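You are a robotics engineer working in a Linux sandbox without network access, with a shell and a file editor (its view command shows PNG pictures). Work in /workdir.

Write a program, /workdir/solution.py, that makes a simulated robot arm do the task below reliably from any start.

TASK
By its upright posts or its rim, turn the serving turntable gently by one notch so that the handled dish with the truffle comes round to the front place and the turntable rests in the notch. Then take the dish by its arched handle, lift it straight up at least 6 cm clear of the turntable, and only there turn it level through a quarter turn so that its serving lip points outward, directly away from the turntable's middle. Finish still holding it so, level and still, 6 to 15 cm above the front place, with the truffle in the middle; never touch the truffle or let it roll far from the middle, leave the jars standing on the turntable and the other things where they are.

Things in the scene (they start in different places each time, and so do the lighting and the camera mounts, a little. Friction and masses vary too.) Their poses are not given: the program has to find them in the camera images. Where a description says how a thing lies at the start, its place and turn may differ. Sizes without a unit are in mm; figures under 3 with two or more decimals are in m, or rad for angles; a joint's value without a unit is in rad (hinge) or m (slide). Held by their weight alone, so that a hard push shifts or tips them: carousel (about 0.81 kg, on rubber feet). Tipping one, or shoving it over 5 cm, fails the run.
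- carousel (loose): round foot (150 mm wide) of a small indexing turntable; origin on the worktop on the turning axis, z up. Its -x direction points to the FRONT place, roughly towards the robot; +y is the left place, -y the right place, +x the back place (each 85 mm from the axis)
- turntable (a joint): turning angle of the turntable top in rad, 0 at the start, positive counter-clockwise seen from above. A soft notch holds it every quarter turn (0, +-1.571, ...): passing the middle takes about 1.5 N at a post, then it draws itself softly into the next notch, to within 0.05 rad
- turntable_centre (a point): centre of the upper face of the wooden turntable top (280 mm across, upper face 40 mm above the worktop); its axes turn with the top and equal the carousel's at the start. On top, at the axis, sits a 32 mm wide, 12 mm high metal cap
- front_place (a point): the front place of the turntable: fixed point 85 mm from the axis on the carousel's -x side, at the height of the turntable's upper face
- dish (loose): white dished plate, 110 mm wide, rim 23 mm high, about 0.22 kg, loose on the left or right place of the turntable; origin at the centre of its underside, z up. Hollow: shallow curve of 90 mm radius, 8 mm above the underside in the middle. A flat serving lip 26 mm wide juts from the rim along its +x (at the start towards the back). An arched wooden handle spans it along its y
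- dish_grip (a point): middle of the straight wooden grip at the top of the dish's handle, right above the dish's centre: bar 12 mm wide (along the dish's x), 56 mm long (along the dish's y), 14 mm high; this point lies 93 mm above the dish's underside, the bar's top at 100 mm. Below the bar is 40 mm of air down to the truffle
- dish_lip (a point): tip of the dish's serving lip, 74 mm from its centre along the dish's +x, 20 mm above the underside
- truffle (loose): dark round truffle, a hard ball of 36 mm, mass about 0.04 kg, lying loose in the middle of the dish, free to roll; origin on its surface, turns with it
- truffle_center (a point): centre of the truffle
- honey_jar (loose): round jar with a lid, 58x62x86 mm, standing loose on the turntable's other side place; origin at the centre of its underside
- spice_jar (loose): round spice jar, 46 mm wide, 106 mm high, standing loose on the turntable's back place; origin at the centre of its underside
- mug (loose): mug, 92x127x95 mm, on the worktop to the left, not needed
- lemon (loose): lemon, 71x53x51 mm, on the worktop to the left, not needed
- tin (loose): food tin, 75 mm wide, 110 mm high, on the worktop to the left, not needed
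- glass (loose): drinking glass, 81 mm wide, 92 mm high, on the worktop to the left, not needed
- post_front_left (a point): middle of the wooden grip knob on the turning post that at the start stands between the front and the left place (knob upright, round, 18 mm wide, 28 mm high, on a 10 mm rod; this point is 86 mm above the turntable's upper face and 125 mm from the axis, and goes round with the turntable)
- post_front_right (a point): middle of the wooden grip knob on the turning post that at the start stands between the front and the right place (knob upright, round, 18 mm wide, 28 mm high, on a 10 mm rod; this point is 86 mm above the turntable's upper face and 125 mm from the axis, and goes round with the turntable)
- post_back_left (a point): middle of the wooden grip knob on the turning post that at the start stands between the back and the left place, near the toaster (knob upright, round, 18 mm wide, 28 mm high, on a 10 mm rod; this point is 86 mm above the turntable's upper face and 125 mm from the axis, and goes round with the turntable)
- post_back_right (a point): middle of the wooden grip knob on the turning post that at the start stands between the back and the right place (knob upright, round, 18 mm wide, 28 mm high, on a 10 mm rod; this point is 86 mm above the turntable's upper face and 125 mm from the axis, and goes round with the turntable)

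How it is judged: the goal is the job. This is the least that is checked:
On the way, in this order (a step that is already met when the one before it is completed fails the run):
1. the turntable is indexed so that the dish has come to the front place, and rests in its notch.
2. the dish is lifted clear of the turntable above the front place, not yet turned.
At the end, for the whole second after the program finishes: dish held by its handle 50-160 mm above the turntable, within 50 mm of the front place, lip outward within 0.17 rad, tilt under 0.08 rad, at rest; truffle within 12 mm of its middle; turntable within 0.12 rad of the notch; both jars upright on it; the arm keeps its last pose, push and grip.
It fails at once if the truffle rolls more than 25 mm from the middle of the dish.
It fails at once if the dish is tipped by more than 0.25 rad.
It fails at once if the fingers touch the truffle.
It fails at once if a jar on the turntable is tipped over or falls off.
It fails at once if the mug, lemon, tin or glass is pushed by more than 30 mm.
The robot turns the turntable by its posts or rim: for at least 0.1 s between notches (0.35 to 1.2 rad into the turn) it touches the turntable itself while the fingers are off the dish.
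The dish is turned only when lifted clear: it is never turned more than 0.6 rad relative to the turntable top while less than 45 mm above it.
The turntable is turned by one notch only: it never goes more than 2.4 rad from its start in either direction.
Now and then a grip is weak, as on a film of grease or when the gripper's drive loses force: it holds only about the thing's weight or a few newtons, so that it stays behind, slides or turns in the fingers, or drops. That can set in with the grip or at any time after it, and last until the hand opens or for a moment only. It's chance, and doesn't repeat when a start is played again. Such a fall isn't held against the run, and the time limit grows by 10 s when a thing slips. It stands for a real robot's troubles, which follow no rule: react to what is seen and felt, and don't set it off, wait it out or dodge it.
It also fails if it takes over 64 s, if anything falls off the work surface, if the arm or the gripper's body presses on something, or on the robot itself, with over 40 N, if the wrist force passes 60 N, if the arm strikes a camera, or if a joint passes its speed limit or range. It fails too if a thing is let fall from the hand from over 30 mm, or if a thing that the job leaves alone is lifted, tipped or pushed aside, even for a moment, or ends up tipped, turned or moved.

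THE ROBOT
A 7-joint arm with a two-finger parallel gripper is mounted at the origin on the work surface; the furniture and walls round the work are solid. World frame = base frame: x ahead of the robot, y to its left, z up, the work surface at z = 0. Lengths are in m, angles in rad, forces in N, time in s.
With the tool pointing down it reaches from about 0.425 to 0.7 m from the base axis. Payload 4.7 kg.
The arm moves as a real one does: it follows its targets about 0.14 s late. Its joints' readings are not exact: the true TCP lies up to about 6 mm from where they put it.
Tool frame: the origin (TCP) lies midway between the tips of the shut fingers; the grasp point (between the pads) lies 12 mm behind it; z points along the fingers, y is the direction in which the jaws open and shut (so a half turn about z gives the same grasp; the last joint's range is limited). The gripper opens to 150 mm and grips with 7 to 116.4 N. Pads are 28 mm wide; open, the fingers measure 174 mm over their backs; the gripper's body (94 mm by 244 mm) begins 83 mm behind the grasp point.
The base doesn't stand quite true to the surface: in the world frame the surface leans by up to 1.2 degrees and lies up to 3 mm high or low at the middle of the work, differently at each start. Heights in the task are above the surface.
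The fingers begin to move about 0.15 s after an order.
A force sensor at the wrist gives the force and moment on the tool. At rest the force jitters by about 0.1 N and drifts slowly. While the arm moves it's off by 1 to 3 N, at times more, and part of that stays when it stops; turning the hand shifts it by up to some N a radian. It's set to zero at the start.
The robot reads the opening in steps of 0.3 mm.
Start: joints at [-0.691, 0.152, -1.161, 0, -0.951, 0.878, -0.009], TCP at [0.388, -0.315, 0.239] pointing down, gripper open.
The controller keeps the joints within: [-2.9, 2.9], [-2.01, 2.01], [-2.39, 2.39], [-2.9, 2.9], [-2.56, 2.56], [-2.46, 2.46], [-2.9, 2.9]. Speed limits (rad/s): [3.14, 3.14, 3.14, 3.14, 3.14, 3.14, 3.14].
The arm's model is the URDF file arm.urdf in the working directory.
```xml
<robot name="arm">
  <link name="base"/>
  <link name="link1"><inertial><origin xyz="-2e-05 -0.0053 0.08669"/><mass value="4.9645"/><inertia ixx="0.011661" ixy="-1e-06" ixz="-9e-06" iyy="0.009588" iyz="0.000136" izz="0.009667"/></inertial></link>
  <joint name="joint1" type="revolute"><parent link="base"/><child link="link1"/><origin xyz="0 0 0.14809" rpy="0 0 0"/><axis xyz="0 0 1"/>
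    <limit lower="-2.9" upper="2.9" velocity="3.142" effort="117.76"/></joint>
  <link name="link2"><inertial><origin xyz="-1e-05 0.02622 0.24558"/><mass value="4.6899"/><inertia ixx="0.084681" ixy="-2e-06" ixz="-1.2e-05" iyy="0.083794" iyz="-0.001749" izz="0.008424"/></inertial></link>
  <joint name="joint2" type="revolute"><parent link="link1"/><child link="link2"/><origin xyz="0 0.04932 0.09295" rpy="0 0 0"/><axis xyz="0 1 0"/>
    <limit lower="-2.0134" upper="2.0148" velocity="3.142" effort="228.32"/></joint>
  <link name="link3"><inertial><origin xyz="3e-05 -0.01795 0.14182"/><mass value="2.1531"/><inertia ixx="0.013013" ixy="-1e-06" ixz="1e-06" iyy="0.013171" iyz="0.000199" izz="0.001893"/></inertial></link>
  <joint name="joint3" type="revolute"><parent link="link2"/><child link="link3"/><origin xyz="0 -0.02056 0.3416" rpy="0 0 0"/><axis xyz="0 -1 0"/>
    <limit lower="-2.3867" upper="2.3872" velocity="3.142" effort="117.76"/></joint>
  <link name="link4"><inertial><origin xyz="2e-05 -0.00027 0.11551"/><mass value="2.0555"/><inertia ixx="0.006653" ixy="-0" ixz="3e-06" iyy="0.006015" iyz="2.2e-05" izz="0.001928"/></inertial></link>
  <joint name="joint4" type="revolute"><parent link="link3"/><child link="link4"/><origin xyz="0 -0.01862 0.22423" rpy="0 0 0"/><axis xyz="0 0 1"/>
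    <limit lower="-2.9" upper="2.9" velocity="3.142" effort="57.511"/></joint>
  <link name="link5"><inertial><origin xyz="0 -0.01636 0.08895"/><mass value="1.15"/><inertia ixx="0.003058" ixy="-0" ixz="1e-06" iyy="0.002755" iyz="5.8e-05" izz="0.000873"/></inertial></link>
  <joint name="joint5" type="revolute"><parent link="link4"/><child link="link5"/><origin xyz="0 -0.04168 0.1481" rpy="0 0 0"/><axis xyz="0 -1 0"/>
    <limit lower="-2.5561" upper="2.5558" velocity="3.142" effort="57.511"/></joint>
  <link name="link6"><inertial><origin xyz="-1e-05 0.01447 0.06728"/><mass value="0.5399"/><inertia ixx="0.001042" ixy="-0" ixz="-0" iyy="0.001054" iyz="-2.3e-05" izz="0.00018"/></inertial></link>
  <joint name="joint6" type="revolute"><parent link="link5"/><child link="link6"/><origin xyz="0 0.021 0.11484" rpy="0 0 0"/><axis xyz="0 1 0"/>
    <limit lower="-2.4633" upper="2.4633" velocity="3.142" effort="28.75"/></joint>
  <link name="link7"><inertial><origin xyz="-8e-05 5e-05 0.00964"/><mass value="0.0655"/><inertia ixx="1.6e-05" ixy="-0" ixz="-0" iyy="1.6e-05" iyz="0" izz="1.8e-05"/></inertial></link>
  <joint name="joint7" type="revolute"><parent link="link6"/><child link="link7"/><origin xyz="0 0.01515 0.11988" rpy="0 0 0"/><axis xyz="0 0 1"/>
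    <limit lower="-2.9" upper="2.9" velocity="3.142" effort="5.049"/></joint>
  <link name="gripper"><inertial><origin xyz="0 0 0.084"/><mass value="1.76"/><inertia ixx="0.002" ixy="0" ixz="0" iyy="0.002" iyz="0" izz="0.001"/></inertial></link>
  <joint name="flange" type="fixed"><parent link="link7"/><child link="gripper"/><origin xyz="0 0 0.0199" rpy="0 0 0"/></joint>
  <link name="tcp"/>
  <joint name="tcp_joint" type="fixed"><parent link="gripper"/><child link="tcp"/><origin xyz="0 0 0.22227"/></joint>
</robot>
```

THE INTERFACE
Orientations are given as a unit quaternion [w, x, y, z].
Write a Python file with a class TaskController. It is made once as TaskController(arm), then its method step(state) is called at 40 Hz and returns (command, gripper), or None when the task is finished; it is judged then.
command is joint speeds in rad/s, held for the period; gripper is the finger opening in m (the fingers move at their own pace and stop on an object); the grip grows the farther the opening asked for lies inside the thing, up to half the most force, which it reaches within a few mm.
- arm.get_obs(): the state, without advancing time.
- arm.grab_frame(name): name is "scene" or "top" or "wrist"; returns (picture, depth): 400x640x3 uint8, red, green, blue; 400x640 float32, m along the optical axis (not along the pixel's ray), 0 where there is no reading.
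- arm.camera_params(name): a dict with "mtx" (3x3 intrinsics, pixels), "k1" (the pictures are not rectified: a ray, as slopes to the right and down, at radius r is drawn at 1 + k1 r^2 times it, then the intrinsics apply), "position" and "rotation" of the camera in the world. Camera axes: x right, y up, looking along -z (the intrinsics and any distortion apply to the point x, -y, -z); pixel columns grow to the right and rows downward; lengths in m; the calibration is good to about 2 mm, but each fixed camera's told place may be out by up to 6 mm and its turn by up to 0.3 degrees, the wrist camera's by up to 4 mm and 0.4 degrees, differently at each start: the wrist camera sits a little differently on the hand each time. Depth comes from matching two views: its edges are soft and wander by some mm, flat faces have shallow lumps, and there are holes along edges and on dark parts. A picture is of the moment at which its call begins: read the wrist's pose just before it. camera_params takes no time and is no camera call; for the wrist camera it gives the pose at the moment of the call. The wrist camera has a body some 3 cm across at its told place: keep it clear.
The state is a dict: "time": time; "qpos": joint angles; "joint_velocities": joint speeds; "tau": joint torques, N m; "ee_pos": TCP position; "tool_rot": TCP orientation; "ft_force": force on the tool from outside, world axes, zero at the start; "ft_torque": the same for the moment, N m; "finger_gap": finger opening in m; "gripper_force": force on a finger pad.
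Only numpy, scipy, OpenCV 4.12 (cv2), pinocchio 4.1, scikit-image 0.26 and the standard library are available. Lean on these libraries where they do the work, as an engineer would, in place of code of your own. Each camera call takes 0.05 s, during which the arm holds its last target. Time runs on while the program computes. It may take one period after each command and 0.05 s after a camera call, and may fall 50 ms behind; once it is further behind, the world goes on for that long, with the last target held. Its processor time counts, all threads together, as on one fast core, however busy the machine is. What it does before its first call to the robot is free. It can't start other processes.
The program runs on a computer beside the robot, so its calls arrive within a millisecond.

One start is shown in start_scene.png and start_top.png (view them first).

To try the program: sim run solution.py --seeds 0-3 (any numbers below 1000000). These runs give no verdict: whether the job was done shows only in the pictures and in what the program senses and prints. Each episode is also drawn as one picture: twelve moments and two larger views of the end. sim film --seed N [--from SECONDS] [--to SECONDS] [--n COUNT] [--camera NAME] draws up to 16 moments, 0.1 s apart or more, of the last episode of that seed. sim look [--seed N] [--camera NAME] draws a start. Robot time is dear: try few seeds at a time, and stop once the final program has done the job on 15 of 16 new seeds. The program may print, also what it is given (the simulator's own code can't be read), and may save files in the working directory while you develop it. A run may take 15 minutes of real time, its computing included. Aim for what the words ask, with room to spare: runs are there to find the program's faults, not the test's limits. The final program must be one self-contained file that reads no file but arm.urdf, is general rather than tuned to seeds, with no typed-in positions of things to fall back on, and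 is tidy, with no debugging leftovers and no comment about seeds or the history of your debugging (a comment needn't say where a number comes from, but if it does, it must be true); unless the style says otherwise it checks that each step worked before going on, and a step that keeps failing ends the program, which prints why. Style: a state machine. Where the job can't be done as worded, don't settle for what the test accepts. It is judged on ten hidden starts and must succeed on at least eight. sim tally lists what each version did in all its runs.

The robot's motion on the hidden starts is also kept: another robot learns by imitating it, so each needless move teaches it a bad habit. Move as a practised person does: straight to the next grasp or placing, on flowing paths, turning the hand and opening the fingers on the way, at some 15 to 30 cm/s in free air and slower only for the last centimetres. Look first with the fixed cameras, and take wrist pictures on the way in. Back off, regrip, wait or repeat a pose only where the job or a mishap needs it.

View /workdir/start_scene.png

View /workdir/start_top.png

```bash
cd /workdir; ls -la; sim --help; sim run --help; sim look --help; sim film --help; nproc; python3 -c "import matplotlib; print(matplotlib.__version__)"; which python python3
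```

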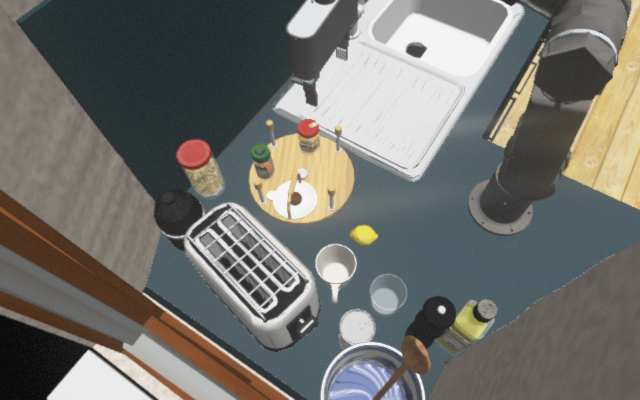

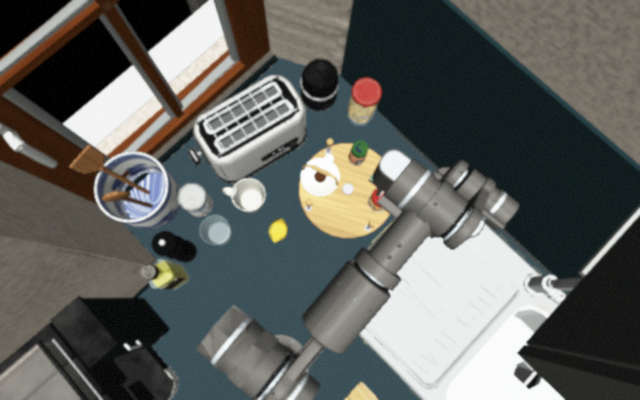

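```text
total 848
drwxr-xr-x  3 agent agent   4096 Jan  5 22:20 .
drwxr-xr-x 23 root  root    4096 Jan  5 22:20 ..
-rw-r--r--  1 agent agent   3478 Jan  1  1970 arm.urdf
drwxr-xr-x  2 agent agent   4096 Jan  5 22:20 pics
-rw-r--r--  1 agent agent 419510 Jan  1  1970 start_scene.png
-rw-r--r--  1 agent agent 429176 Jan  1  1970 start_top.png
usage: sim [-h] {run,look,film,tally} ...

positional arguments:
  {run,look,film,tally}

options:
  -h, --help            show this help message and exit
usage: sim run [-h] [--seeds SEEDS] [--film] program

positional arguments:
  program

options:
  -h, --help     show this help message and exit
  --seeds SEEDS
  --film
usage: sim look [-h] [--seed SEED] [--camera CAMERA]

options:
  -h, --help       show this help message and exit
  --seed SEED
  --camera CAMERA
usage: sim film [-h] [--seed SEED] [--from START] [--to STOP] [--n N]
                [--camera CAMERA]

options:
  -h, --help       show this help message and exit
  --seed SEED
  --from START
  --to STOP
  --n N
  --camera CAMERA
4
/bin/python
/bin/python3
Traceback (most recent call last):
  File "<string>", line 1, in <module>
    import matplotlib; print(matplotlib.__version__)
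    ^^^^^^^^^^^^^^^^^
ModuleNotFoundError: No module named 'matplotlib'
```

```bash
cd /workdir; mkdir -p dev; cat > dev/cap.py <<'E'
import numpy as np, pickle, time, os
class TaskController:
    def __init__(s, arm): s.arm=arm
    def step(s, st):
        d={'state':st}
        for n in ('scene','top','wrist'):
            d[n]=(s.arm.camera_params(n),)+tuple(s.arm.grab_frame(n))
        d['scene2']=(s.arm.camera_params('scene'),)+tuple(s.arm.grab_frame('scene'))
        print(st); print([d[n][0] for n in ('scene','top','wrist')])
        name='dev/cap_%d.pkl'%(abs(d['scene'][0]['position'][0])*1e7)
        print(name)
        pickle.dump(d,open(name,'wb'))
        return None
E
time sim run dev/cap.py --seeds 0-5; ls dev pics; sim tally
```

```text
seed 0: ran (1.5 s)
  peaks (forces smoothed over 0.04 s; joint_speed as a share of its limit): {'wrist_N': 4.28, 'joint_speed': 0.01}
  printed:
    {'time': 0.0, 'qpos': array([-0.68585428,  0.15902227, -1.17169597,  0.00446496, -0.95646218,
            0.87766769, -0.00928967]), 'joint_velocities': array([-0.00279806, -0.01631988,  0.01355384,  0.00074372,  0.00666578,
            0.01937243,  0.00057855]), 'tau': array([ -0.30576113, -28.26379992,  22.97148673,  -0.96523436,
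             2.85990923,  -0.04533832,   0.03349378]), 'ee_pos': array([ 0.386424  , -0.30773021,  0.2294791 ]), 'tool_rot': array([-0.01019569,  0.33131947,  0.94344451,  0.00599333]), 'ft_force': array([0., 0., 0.]), 'ft_torque': array([-0.00155031, -0.0010028 , -0.00233191]), 'gripper_force': 0.0, 'finger_gap': 0.149961}
    [{'mtx': array([[436.51101727,   0.        , 328.3068191 ],
           [  0.        , 436.51101727, 203.34159194],
           [  0.        ,   0.        ,   1.        ]]), 'k1': 0.008109633567070154, 'position': array([0.5462083, 0.4111924, 1.0034463]), 'rotation': array([0.12547413, 0.03065773, 0.2552299 , 0.95821399])}, {'mtx': array([[486.31955971,   0.        , 311.15504666],
           [  0.        , 486.31955971, 201.27365566],
           [  0.        ,   0.        ,   1.        ]]), 'k1': 0.03278421840871132, 'position': array([ 0.21193165, -0.07159686,  1.39849246]), 'rotation': array([ 0.70474375,  0.06803449, -0.06171865, -0.70349013])}, {'mtx': array([[408.16973629,   0.        , 324.22671019],
           [  0.        , 408.16973629, 200.88098922],
           [  0.        ,   0.        ,   1.        ]]), 'k1': -0.03565506429378147, 'position': array([ 0.44588419, -0.34742846,  0.43083128]), 'rotation': array([-0.4297844 ,  0.04882634, -0.10638623,  0.89531186])}]
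    dev/cap_5462083.pkl
seed 1: ran (1.5 s)
  peaks (forces smoothed over 0.04 s; joint_speed as a share of its limit): {'wrist_N': 4.26, 'joint_speed': 0.01}
  printed:
    {'time': 0.0, 'qpos': array([-0.69672391,  0.15905653, -1.17176287,  0.00448364, -0.95646331,
            0.87945368, -0.00932837]), 'joint_velocities': array([ 0.00015825, -0.01410388,  0.01877717,  0.00261091,  0.00804196,
            0.02936336,  0.00085853]), 'tau': array([  0.28739898, -28.0909245 ,  23.03549467,  -0.82088557,
             2.92312314,  -0.05600215,   0.03265344]), 'ee_pos': array([ 0.38254681, -0.31147611,  0.22944828]), 'tool_rot': array([-0.01104573,  0.33641601,  0.94162706,  0.0063833 ]), 'ft_force': array([0., 0., 0.]), 'ft_torque': array([ 0.00230115, -0.00526493,  0.00155768]), 'gripper_force': 0.0, 'finger_gap': 0.149961}
    [{'mtx': array([[436.51101727,   0.        , 328.3068191 ],
           [  0.        , 436.51101727, 203.34159194],
           [  0.        ,   0.        ,   1.        ]]), 'k1': 0.008109633567070154, 'position': array([0.57853759, 0.44180959, 0.99517408]), 'rotation': array([0.09096838, 0.03173938, 0.25364358, 0.96248756])}, {'mtx': array([[486.31955971,   0.        , 311.15504666],
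           [  0.        , 486.31955971, 201.27365566],
           [  0.        ,   0.        ,   1.        ]]), 'k1': 0.03278421840871132, 'position': array([ 0.23429032, -0.06519514,  1.39462202]), 'rotation': array([-0.69869176, -0.04824704,  0.05282449,  0.71183679])}, {'mtx': array([[408.16973629,   0.        , 324.22671019],
           [  0.        , 408.16973629, 200.88098922],
           [  0.        ,   0.        ,   1.        ]]), 'k1': -0.03565506429378147, 'position': array([ 0.44174601, -0.35207708,  0.4306958 ]), 'rotation': array([-0.4247831 ,  0.04871325, -0.10768604,  0.89754669])}]
    dev/cap_5785375.pkl
seed 2: ran (1.5 s)
  peaks (forces smoothed over 0.04 s; joint_speed as a share of its limit): {'wrist_N': 4.34, 'joint_speed': 0.01}
  printed:
    {'time': 0.0, 'qpos': array([-0.68580858,  0.15904411, -1.17171447,  0.00445419, -0.95651027,
            0.8768659 , -0.00994868]), 'joint_velocities': array([ 0.00091223, -0.01453461,  0.01955082, -0.00115354,  0.00465244,
            0.01560758,  0.00079841]), 'tau': array([-4.41287414e-01, -2.82425391e+01,  2.29165838e+01, -9.92260977e-01,
            2.88364949e+00,  8.97989066e-02, -5.55773965e-03]), 'ee_pos': array([ 0.38663837, -0.30788221,  0.22944979]), 'tool_rot': array([-0.00986027,  0.33099046,  0.94356432,  0.00587018]), 'ft_force': array([0., 0., 0.]), 'ft_torque': array([ 0.00057954,  0.00302348, -0.0016467 ]), 'gripper_force': 0.0, 'finger_gap': 0.149961}
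    [{'mtx': array([[436.51101727,   0.        , 328.3068191 ],
           [  0.        , 436.51101727, 203.34159194],
           [  0.        ,   0.        ,   1.        ]]), 'k1': 0.008109633567070154, 'position': array([0.53764885, 0.40805652, 1.01047429]), 'rotation': array([0.09700812, 0.02638554, 0.24804987, 0.96351673])}, {'mtx': array([[486.31955971,   0.        , 311.15504666],
           [  0.        , 486.31955971, 201.27365566],
           [  0.        ,   0.        ,   1.        ]]), 'k1': 0.03278421840871132, 'position': array([ 0.19250112, -0.09393886,  1.41840972]), 'rotation': array([-0.69313448, -0.07128747,  0.05769593,  0.71495026])}, {'mtx': array([[408.16973629,   0.        , 324.22671019],
           [  0.        , 408.16973629, 200.88098922],
           [  0.        ,   0.        ,   1.        ]]), 'k1': -0.03565506429378147, 'position': array([ 0.44602893, -0.34746155,  0.43089541]), 'rotation': array([-0.43010523,  0.0486607 , -0.1059704 ,  0.89521612])}]
    dev/cap_5376488.pkl
seed 3: ran (1.5 s)
  peaks (forces smoothed over 0.04 s; joint_speed as a share of its limit): {'wrist_N': 3.9, 'joint_speed': 0.02}
  printed:
    {'time': 0.0, 'qpos': array([-0.68583318,  0.15913582, -1.17159353,  0.00444934, -0.95625862,
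            0.87500838, -0.00978764]), 'joint_velocities': array([-0.00204411, -0.01340892,  0.0179013 , -0.00066682, -0.00018998,
            0.01296502,  0.00069209]), 'tau': array([ -0.46969212, -28.8414181 ,  22.78793302,  -1.05596333,
             2.74128635,   0.27052447,   0.04058617]), 'ee_pos': array([ 0.38726729, -0.30841433,  0.22946313]), 'tool_rot': array([-0.00885615,  0.33108453,  0.94354349,  0.00550343]), 'ft_force': array([0., 0., 0.]), 'ft_torque': array([-0.00153152, -0.00212909, -0.00325574]), 'gripper_force': 0.0, 'finger_gap': 0.149961}
    [{'mtx': array([[436.51101727,   0.        , 328.3068191 ],
           [  0.        , 436.51101727, 203.34159194],
           [  0.        ,   0.        ,   1.        ]]), 'k1': 0.008109633567070154, 'position': array([0.53071194, 0.42789809, 1.01071299]), 'rotation': array([0.1019366 , 0.02167248, 0.2498049 , 0.96267167])}, {'mtx': array([[486.31955971,   0.        , 311.15504666],
           [  0.        , 486.31955971, 201.27365566],
           [  0.        ,   0.        ,   1.        ]]), 'k1': 0.03278421840871132, 'position': array([ 0.18472417, -0.08279815,  1.40770828]), 'rotation': array([-0.69936525, -0.0692437 ,  0.06244829,  0.70865631])}, {'mtx': array([[408.16973629,   0.        , 324.22671019],
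           [  0.        , 408.16973629, 200.88098922],
           [  0.        ,   0.        ,   1.        ]]), 'k1': -0.03565506429378147, 'position': array([ 0.44650429, -0.34783612,  0.43113791]), 'rotation': array([-0.43013057,  0.04795393, -0.10450379,  0.89541447])}]
    dev/cap_5307119.pkl
seed 4: ran (1.5 s)
  peaks (forces smoothed over 0.04 s; joint_speed as a share of its limit): {'wrist_N': 0.09, 'joint_speed': 0.0}
  printed:
    {'time': 0.0, 'qpos': array([-0.69670067,  0.15826587, -1.16092734,  0.00448299, -0.95623097,
            0.88096102, -0.00927954]), 'joint_velocities': array([ 1.02601547e-03, -1.27821239e-03,  1.68577673e-04,  1.60857815e-03,
            1.72567266e-03, -2.25344254e-05, -2.23824143e-04]), 'tau': array([ 2.74659876e-01, -2.81464942e+01,  3.46336989e+01, -8.65763510e-01,
            2.96981013e+00,  4.11750272e-02, -1.46527929e-02]), 'ee_pos': array([ 0.38509625, -0.31359536,  0.2346471 ]), 'tool_rot': array([-0.00619112,  0.33643238,  0.94167609,  0.00459004]), 'ft_force': array([0., 0., 0.]), 'ft_torque': array([ 0.00604727, -0.0043434 ,  0.00649408]), 'gripper_force': 0.0, 'finger_gap': 0.149961}
    [{'mtx': array([[436.51101727,   0.        , 328.3068191 ],
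           [  0.        , 436.51101727, 203.34159194],
           [  0.        ,   0.        ,   1.        ]]), 'k1': 0.008109633567070154, 'position': array([0.56870088, 0.44877026, 1.01913275]), 'rotation': array([0.09134557, 0.0332729 , 0.26023163, 0.96063958])}, {'mtx': array([[486.31955971,   0.        , 311.15504666],
           [  0.        , 486.31955971, 201.27365566],
           [  0.        ,   0.        ,   1.        ]]), 'k1': 0.03278421840871132, 'position': array([ 0.22943891, -0.06261813,  1.39320128]), 'rotation': array([-0.6932321 , -0.05884115,  0.06507751,  0.71535439])}, {'mtx': array([[408.16973629,   0.        , 324.22671019],
           [  0.        , 408.16973629, 200.88098922],
           [  0.        ,   0.        ,   1.        ]]), 'k1': -0.03565506429378147, 'position': array([ 0.44270139, -0.35289041,  0.43559256]), 'rotation': array([-0.42495809,  0.04692533, -0.10381922,  0.89801459])}]
    dev/cap_5687008.pkl
seed 5: ran (1.5 s)
  peaks (forces smoothed over 0.04 s; joint_speed as a share of its limit): {'wrist_N': 4.24, 'joint_speed': 0.01}
  printed:
    {'time': 0.0, 'qpos': array([-0.68583908,  0.1590103 , -1.17173316,  0.00439857, -0.95644665,
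            0.87875437, -0.01018482]), 'joint_velocities': array([-0.00315283, -0.0175857 ,  0.01739033,  0.00129671,  0.0067375 ,
            0.01975459, -0.00154895]), 'tau': array([ -0.43329715, -28.16997204,  23.00579229,  -1.03954391,
             2.87569253,  -0.07128304,   0.0483261 ]), 'ee_pos': array([ 0.38610064, -0.30749451,  0.22947947]), 'tool_rot': array([-0.0107194 ,  0.33089462,  0.94358676,  0.00615426]), 'ft_force': array([0., 0., 0.]), 'ft_torque': array([-0.00051106,  0.00136796,  0.00219285]), 'gripper_force': 0.0, 'finger_gap': 0.149961}
    [{'mtx': array([[436.51101727,   0.        , 328.3068191 ],
           [  0.        , 436.51101727, 203.34159194],
           [  0.        ,   0.        ,   1.        ]]), 'k1': 0.008109633567070154, 'position': array([0.55124138, 0.43314861, 1.00578598]), 'rotation': array([0.08705347, 0.02220028, 0.25699961, 0.96222661])}, {'mtx': array([[486.31955971,   0.        , 311.15504666],
           [  0.        , 486.31955971, 201.27365566],
           [  0.        ,   0.        ,   1.        ]]), 'k1': 0.03278421840871132, 'position': array([ 0.18702614, -0.09233735,  1.41819768]), 'rotation': array([-0.69616042, -0.07307091,  0.06274959,  0.71139568])}, {'mtx': array([[408.16973629,   0.        , 324.22671019],
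           [  0.        , 408.16973629, 200.88098922],
           [  0.        ,   0.        ,   1.        ]]), 'k1': -0.03565506429378147, 'position': array([ 0.44573505, -0.34719634,  0.4307343 ]), 'rotation': array([-0.43013063,  0.04918526, -0.10707042,  0.89504434])}]
    dev/cap_5512413.pkl
6 run
dev:
cap.py
cap_5307119.pkl
cap_5376488.pkl
cap_5462083.pkl
cap_5512413.pkl
cap_5687008.pkl
cap_5785375.pkl

pics:
version 1, dev/cap.py: 6 runs, on seeds 0-5; peak wrist force 4 N, highest fall 0 mm, largest shift of a thing to be left alone 0 mm
The program as it stands hasn't run.

real	0m13.252s
user	0m0.026s
sys	0m0.004s
```

```bash
cd /workdir/dev; i=0; for f in 5462083 5785375 5376488 5307119 5687008 5512413; do mv cap_$f.pkl s$i.pkl; i=$((i+1)); done
cat > v.py <<'E'
import pickle,cv2,numpy as np
D=[pickle.load(open(f's{i}.pkl','rb')) for i in range(6)]
t=[cv2.resize(d['scene'][1][70:270,190:430,::-1],None,fx=2.7,fy=2.7,interpolation=cv2.INTER_CUBIC) for d in D]
cv2.imwrite('a.png',np.vstack([np.hstack(t[:3]),np.hstack(t[3:])]))
def dc(z,a,b):
    c=cv2.applyColorMap(np.uint8(np.clip((z-a)/(b-a),0,1)*255),cv2.COLORMAP_TURBO); c[z==0]=0; return c
d=D[0]
cv2.imwrite('b.png',np.vstack([np.hstack([d[n][1][...,::-1],dc(d[n][2],a,b)]) for n,a,b in (('scene',.9,1.3),('top',1.2,1.5),('wrist',.15,.6))]))
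E
python v.py
```

View /workdir/dev/a.png

View /workdir/dev/b.png

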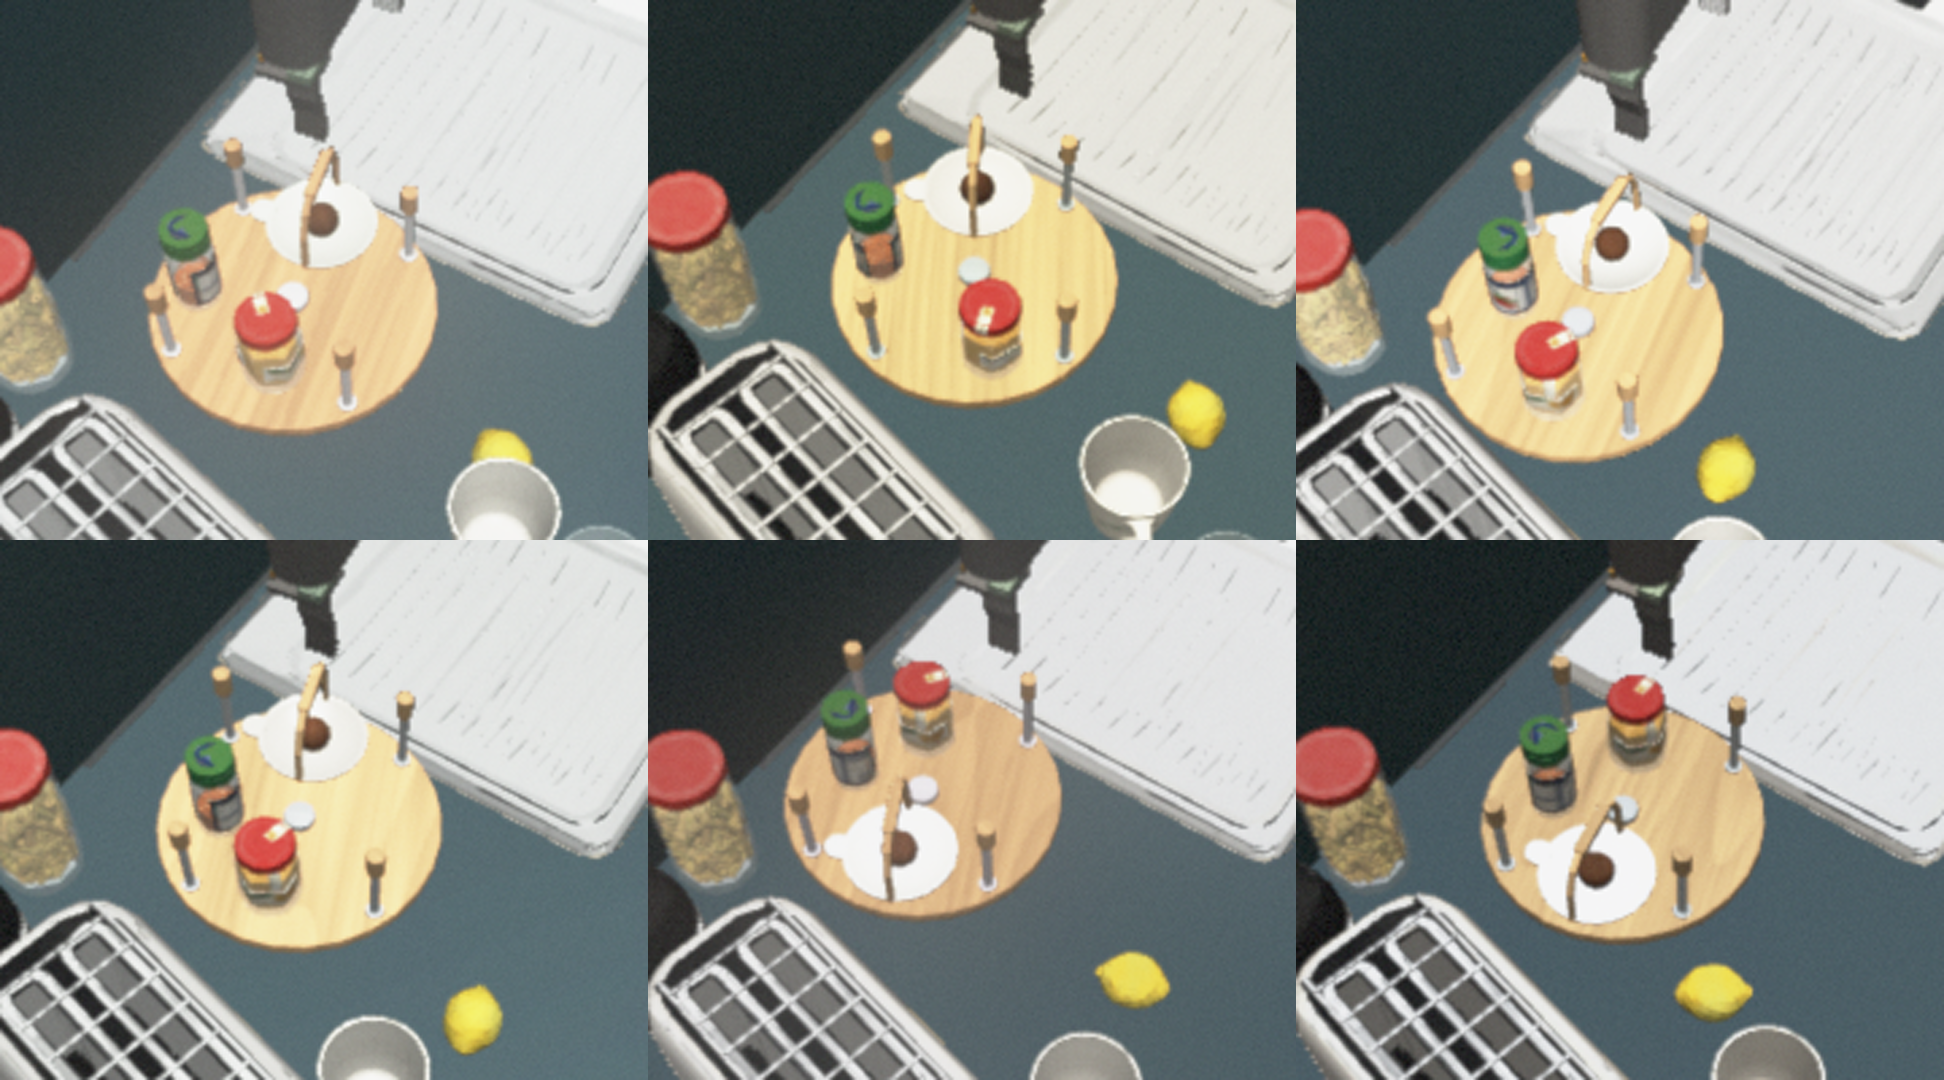

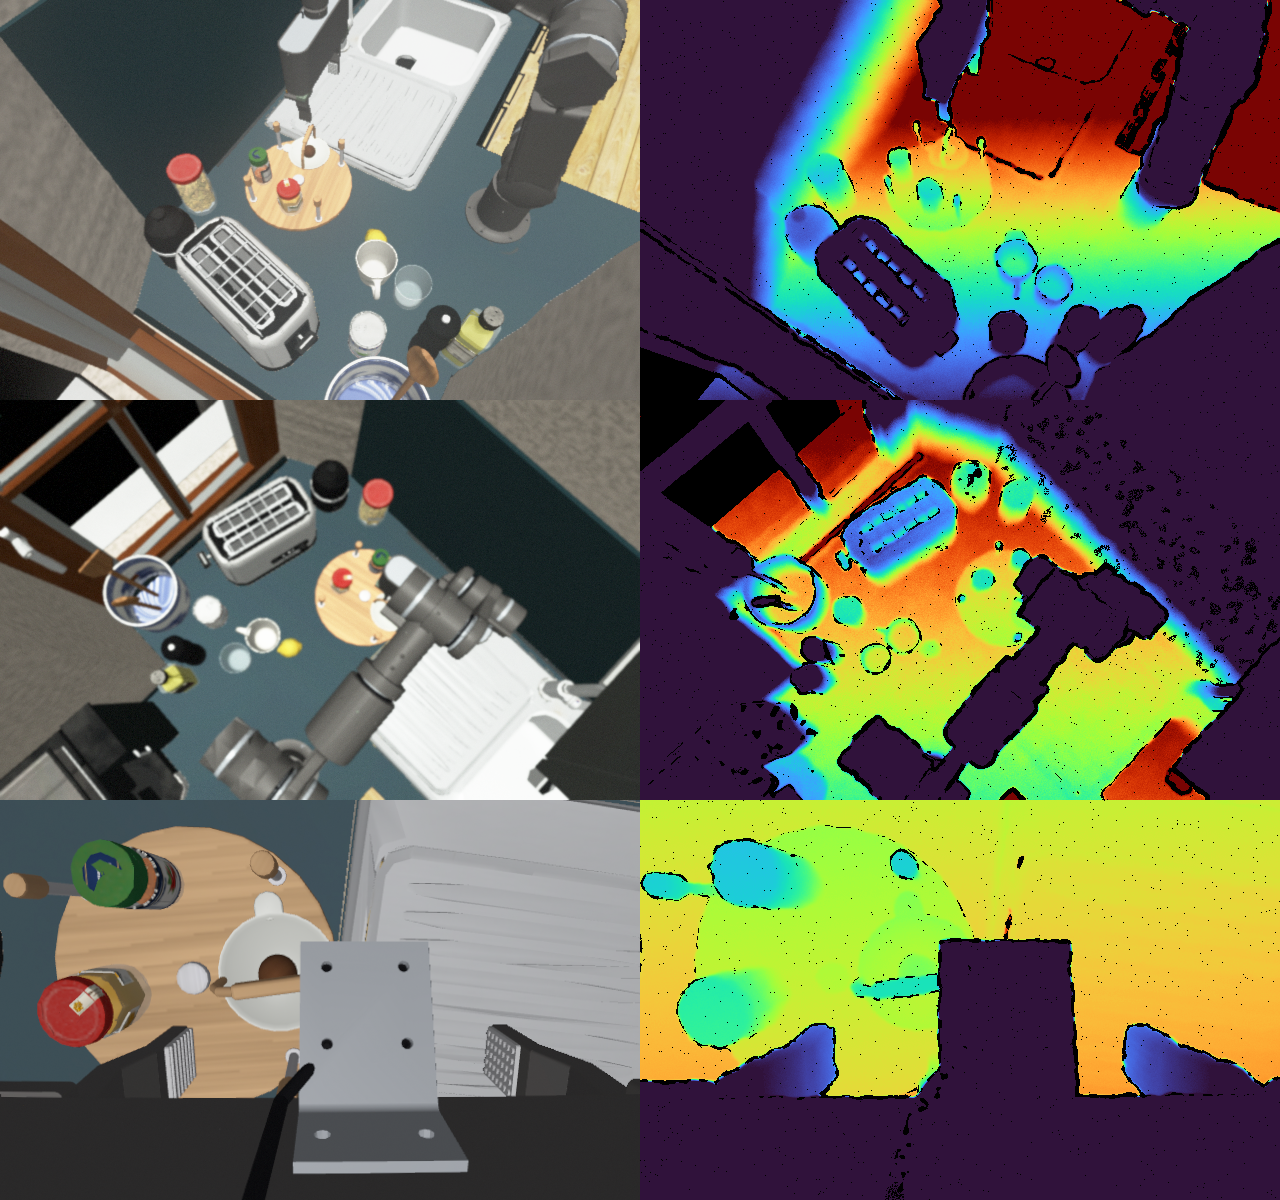

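```bash
cd /workdir/dev; cat > u.py <<'E'
import pickle,cv2,numpy as np
from scipy.spatial.transform import Rotation as Ro
np.set_printoptions(precision=4,suppress=True,linewidth=160)
def R(q): return Ro.from_quat([q[1],q[2],q[3],q[0]]).as_matrix()
def cloud(f):
    p,img,z=f
    v,u=np.mgrid[:400,:640]
    xy=cv2.undistortPoints(np.stack([u,v],-1).reshape(-1,1,2).astype(float),p['mtx'],np.array([p['k1'],0,0,0])).reshape(400,640,2)
    c=np.stack([xy[...,0]*z,-xy[...,1]*z,-z],-1)
    return c@R(p['rotation']).T+p['position']
def dc(z,a,b):
    c=cv2.applyColorMap(np.uint8(np.clip((z-a)/(b-a),0,1)*255),cv2.COLORMAP_TURBO); return c
def ortho(fs,x0,x1,y0,y1,res,zmax=1,zr=(0,.4),dil=1):
    H=int((x1-x0)/res);W=int((y1-y0)/res)
    a=np.zeros((H,W,3),np.uint8);b=a.copy()
    P=np.concatenate([cloud(f)[f[2]>0] for f in fs]);C=np.concatenate([f[1][f[2]>0] for f in fs])
    o=np.argsort(P[:,2]);P=P[o];C=C[o]
    r=((x1-P[:,0])/res).astype(int);c=((y1-P[:,1])/res).astype(int)
    k=(r>=0)&(r<H-dil)&(c>=0)&(c<W-dil)&(P[:,2]<zmax)
    off=np.mgrid[:dil,:dil].reshape(2,-1)
    rr=(r[k][:,None]+off[0]).ravel();cc=(c[k][:,None]+off[1]).ravel()
    a[rr,cc]=np.repeat(C[k][:,::-1],dil*dil,0);b[rr,cc]=np.repeat(dc(P[k,2][:,None],*zr)[:,0],dil*dil,0)
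    for im in (a,b):
        for x in np.arange(np.ceil(x0*10),x1*10)/10:
            cv2.line(im,(0,int((x1-x)/res)),(W,int((x1-x)/res)),(90,90,90));cv2.putText(im,'%.1f'%x,(0,int((x1-x)/res)),0,.4,(255,255,255))
        for y in np.arange(np.ceil(y0*10),y1*10)/10:
            cv2.line(im,(int((y1-y)/res),0),(int((y1-y)/res),H),(90,90,90));cv2.putText(im,'%.1f'%y,(int((y1-y)/res),12),0,.4,(255,255,255))
    return np.hstack([a,b])
E
cat > v.py <<'E'
from u import *
D=[pickle.load(open(f's{i}.pkl','rb')) for i in range(6)]
d=D[0]
cv2.imwrite('a.png',ortho([d['scene'],d['top']],-.2,1.1,-.7,.7,.0015,dil=2))
cv2.imwrite('b.png',np.vstack([np.hstack([ortho([D[i][n]],.3,.72,-.32,.1,.0009,zmax=.2,zr=(0,.16),dil=k) for n,k in(('scene',3),('wrist',2))]) for i in (0,1,4)]))
for d in D:
    s=d['state'];Rt=R(s['tool_rot']);p=d['wrist'][0]
    print(Rt.T@(p['position']-s['ee_pos']),(Rt.T@R(p['rotation'])).ravel())
print(Rt)
E
python v.py
```

View /workdir/dev/a.png

View /workdir/dev/b.png

```text
[-0.0665  0.0071 -0.2029] [ 0.0007 -0.9777 -0.2098 -1.     -0.0008  0.0004 -0.0005  0.2098 -0.9777]
[-0.0665  0.007  -0.2029] [ 0.0009 -0.9777 -0.2102 -1.     -0.001   0.0003 -0.0005  0.2102 -0.9777]
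[-0.0666  0.0071 -0.203 ] [ 0.0007 -0.9778 -0.2096 -1.     -0.0008  0.0003 -0.0005  0.2096 -0.9778]
[-0.0668  0.0072 -0.203 ] [ 0.0006 -0.978  -0.2085 -1.     -0.0007  0.0003 -0.0005  0.2085 -0.978 ]
[-0.0665  0.007  -0.2019] [ 0.001  -0.9773 -0.212  -1.     -0.001   0.0003 -0.0005  0.212  -0.9773]
[-0.0665  0.0072 -0.2029] [ 0.0007 -0.9776 -0.2103 -1.     -0.0008  0.0003 -0.0004  0.2103 -0.9776]
[[-0.7808  0.6246 -0.0162]
 [ 0.6243  0.7809  0.0187]
 [ 0.0243  0.0045 -0.9997]]
```

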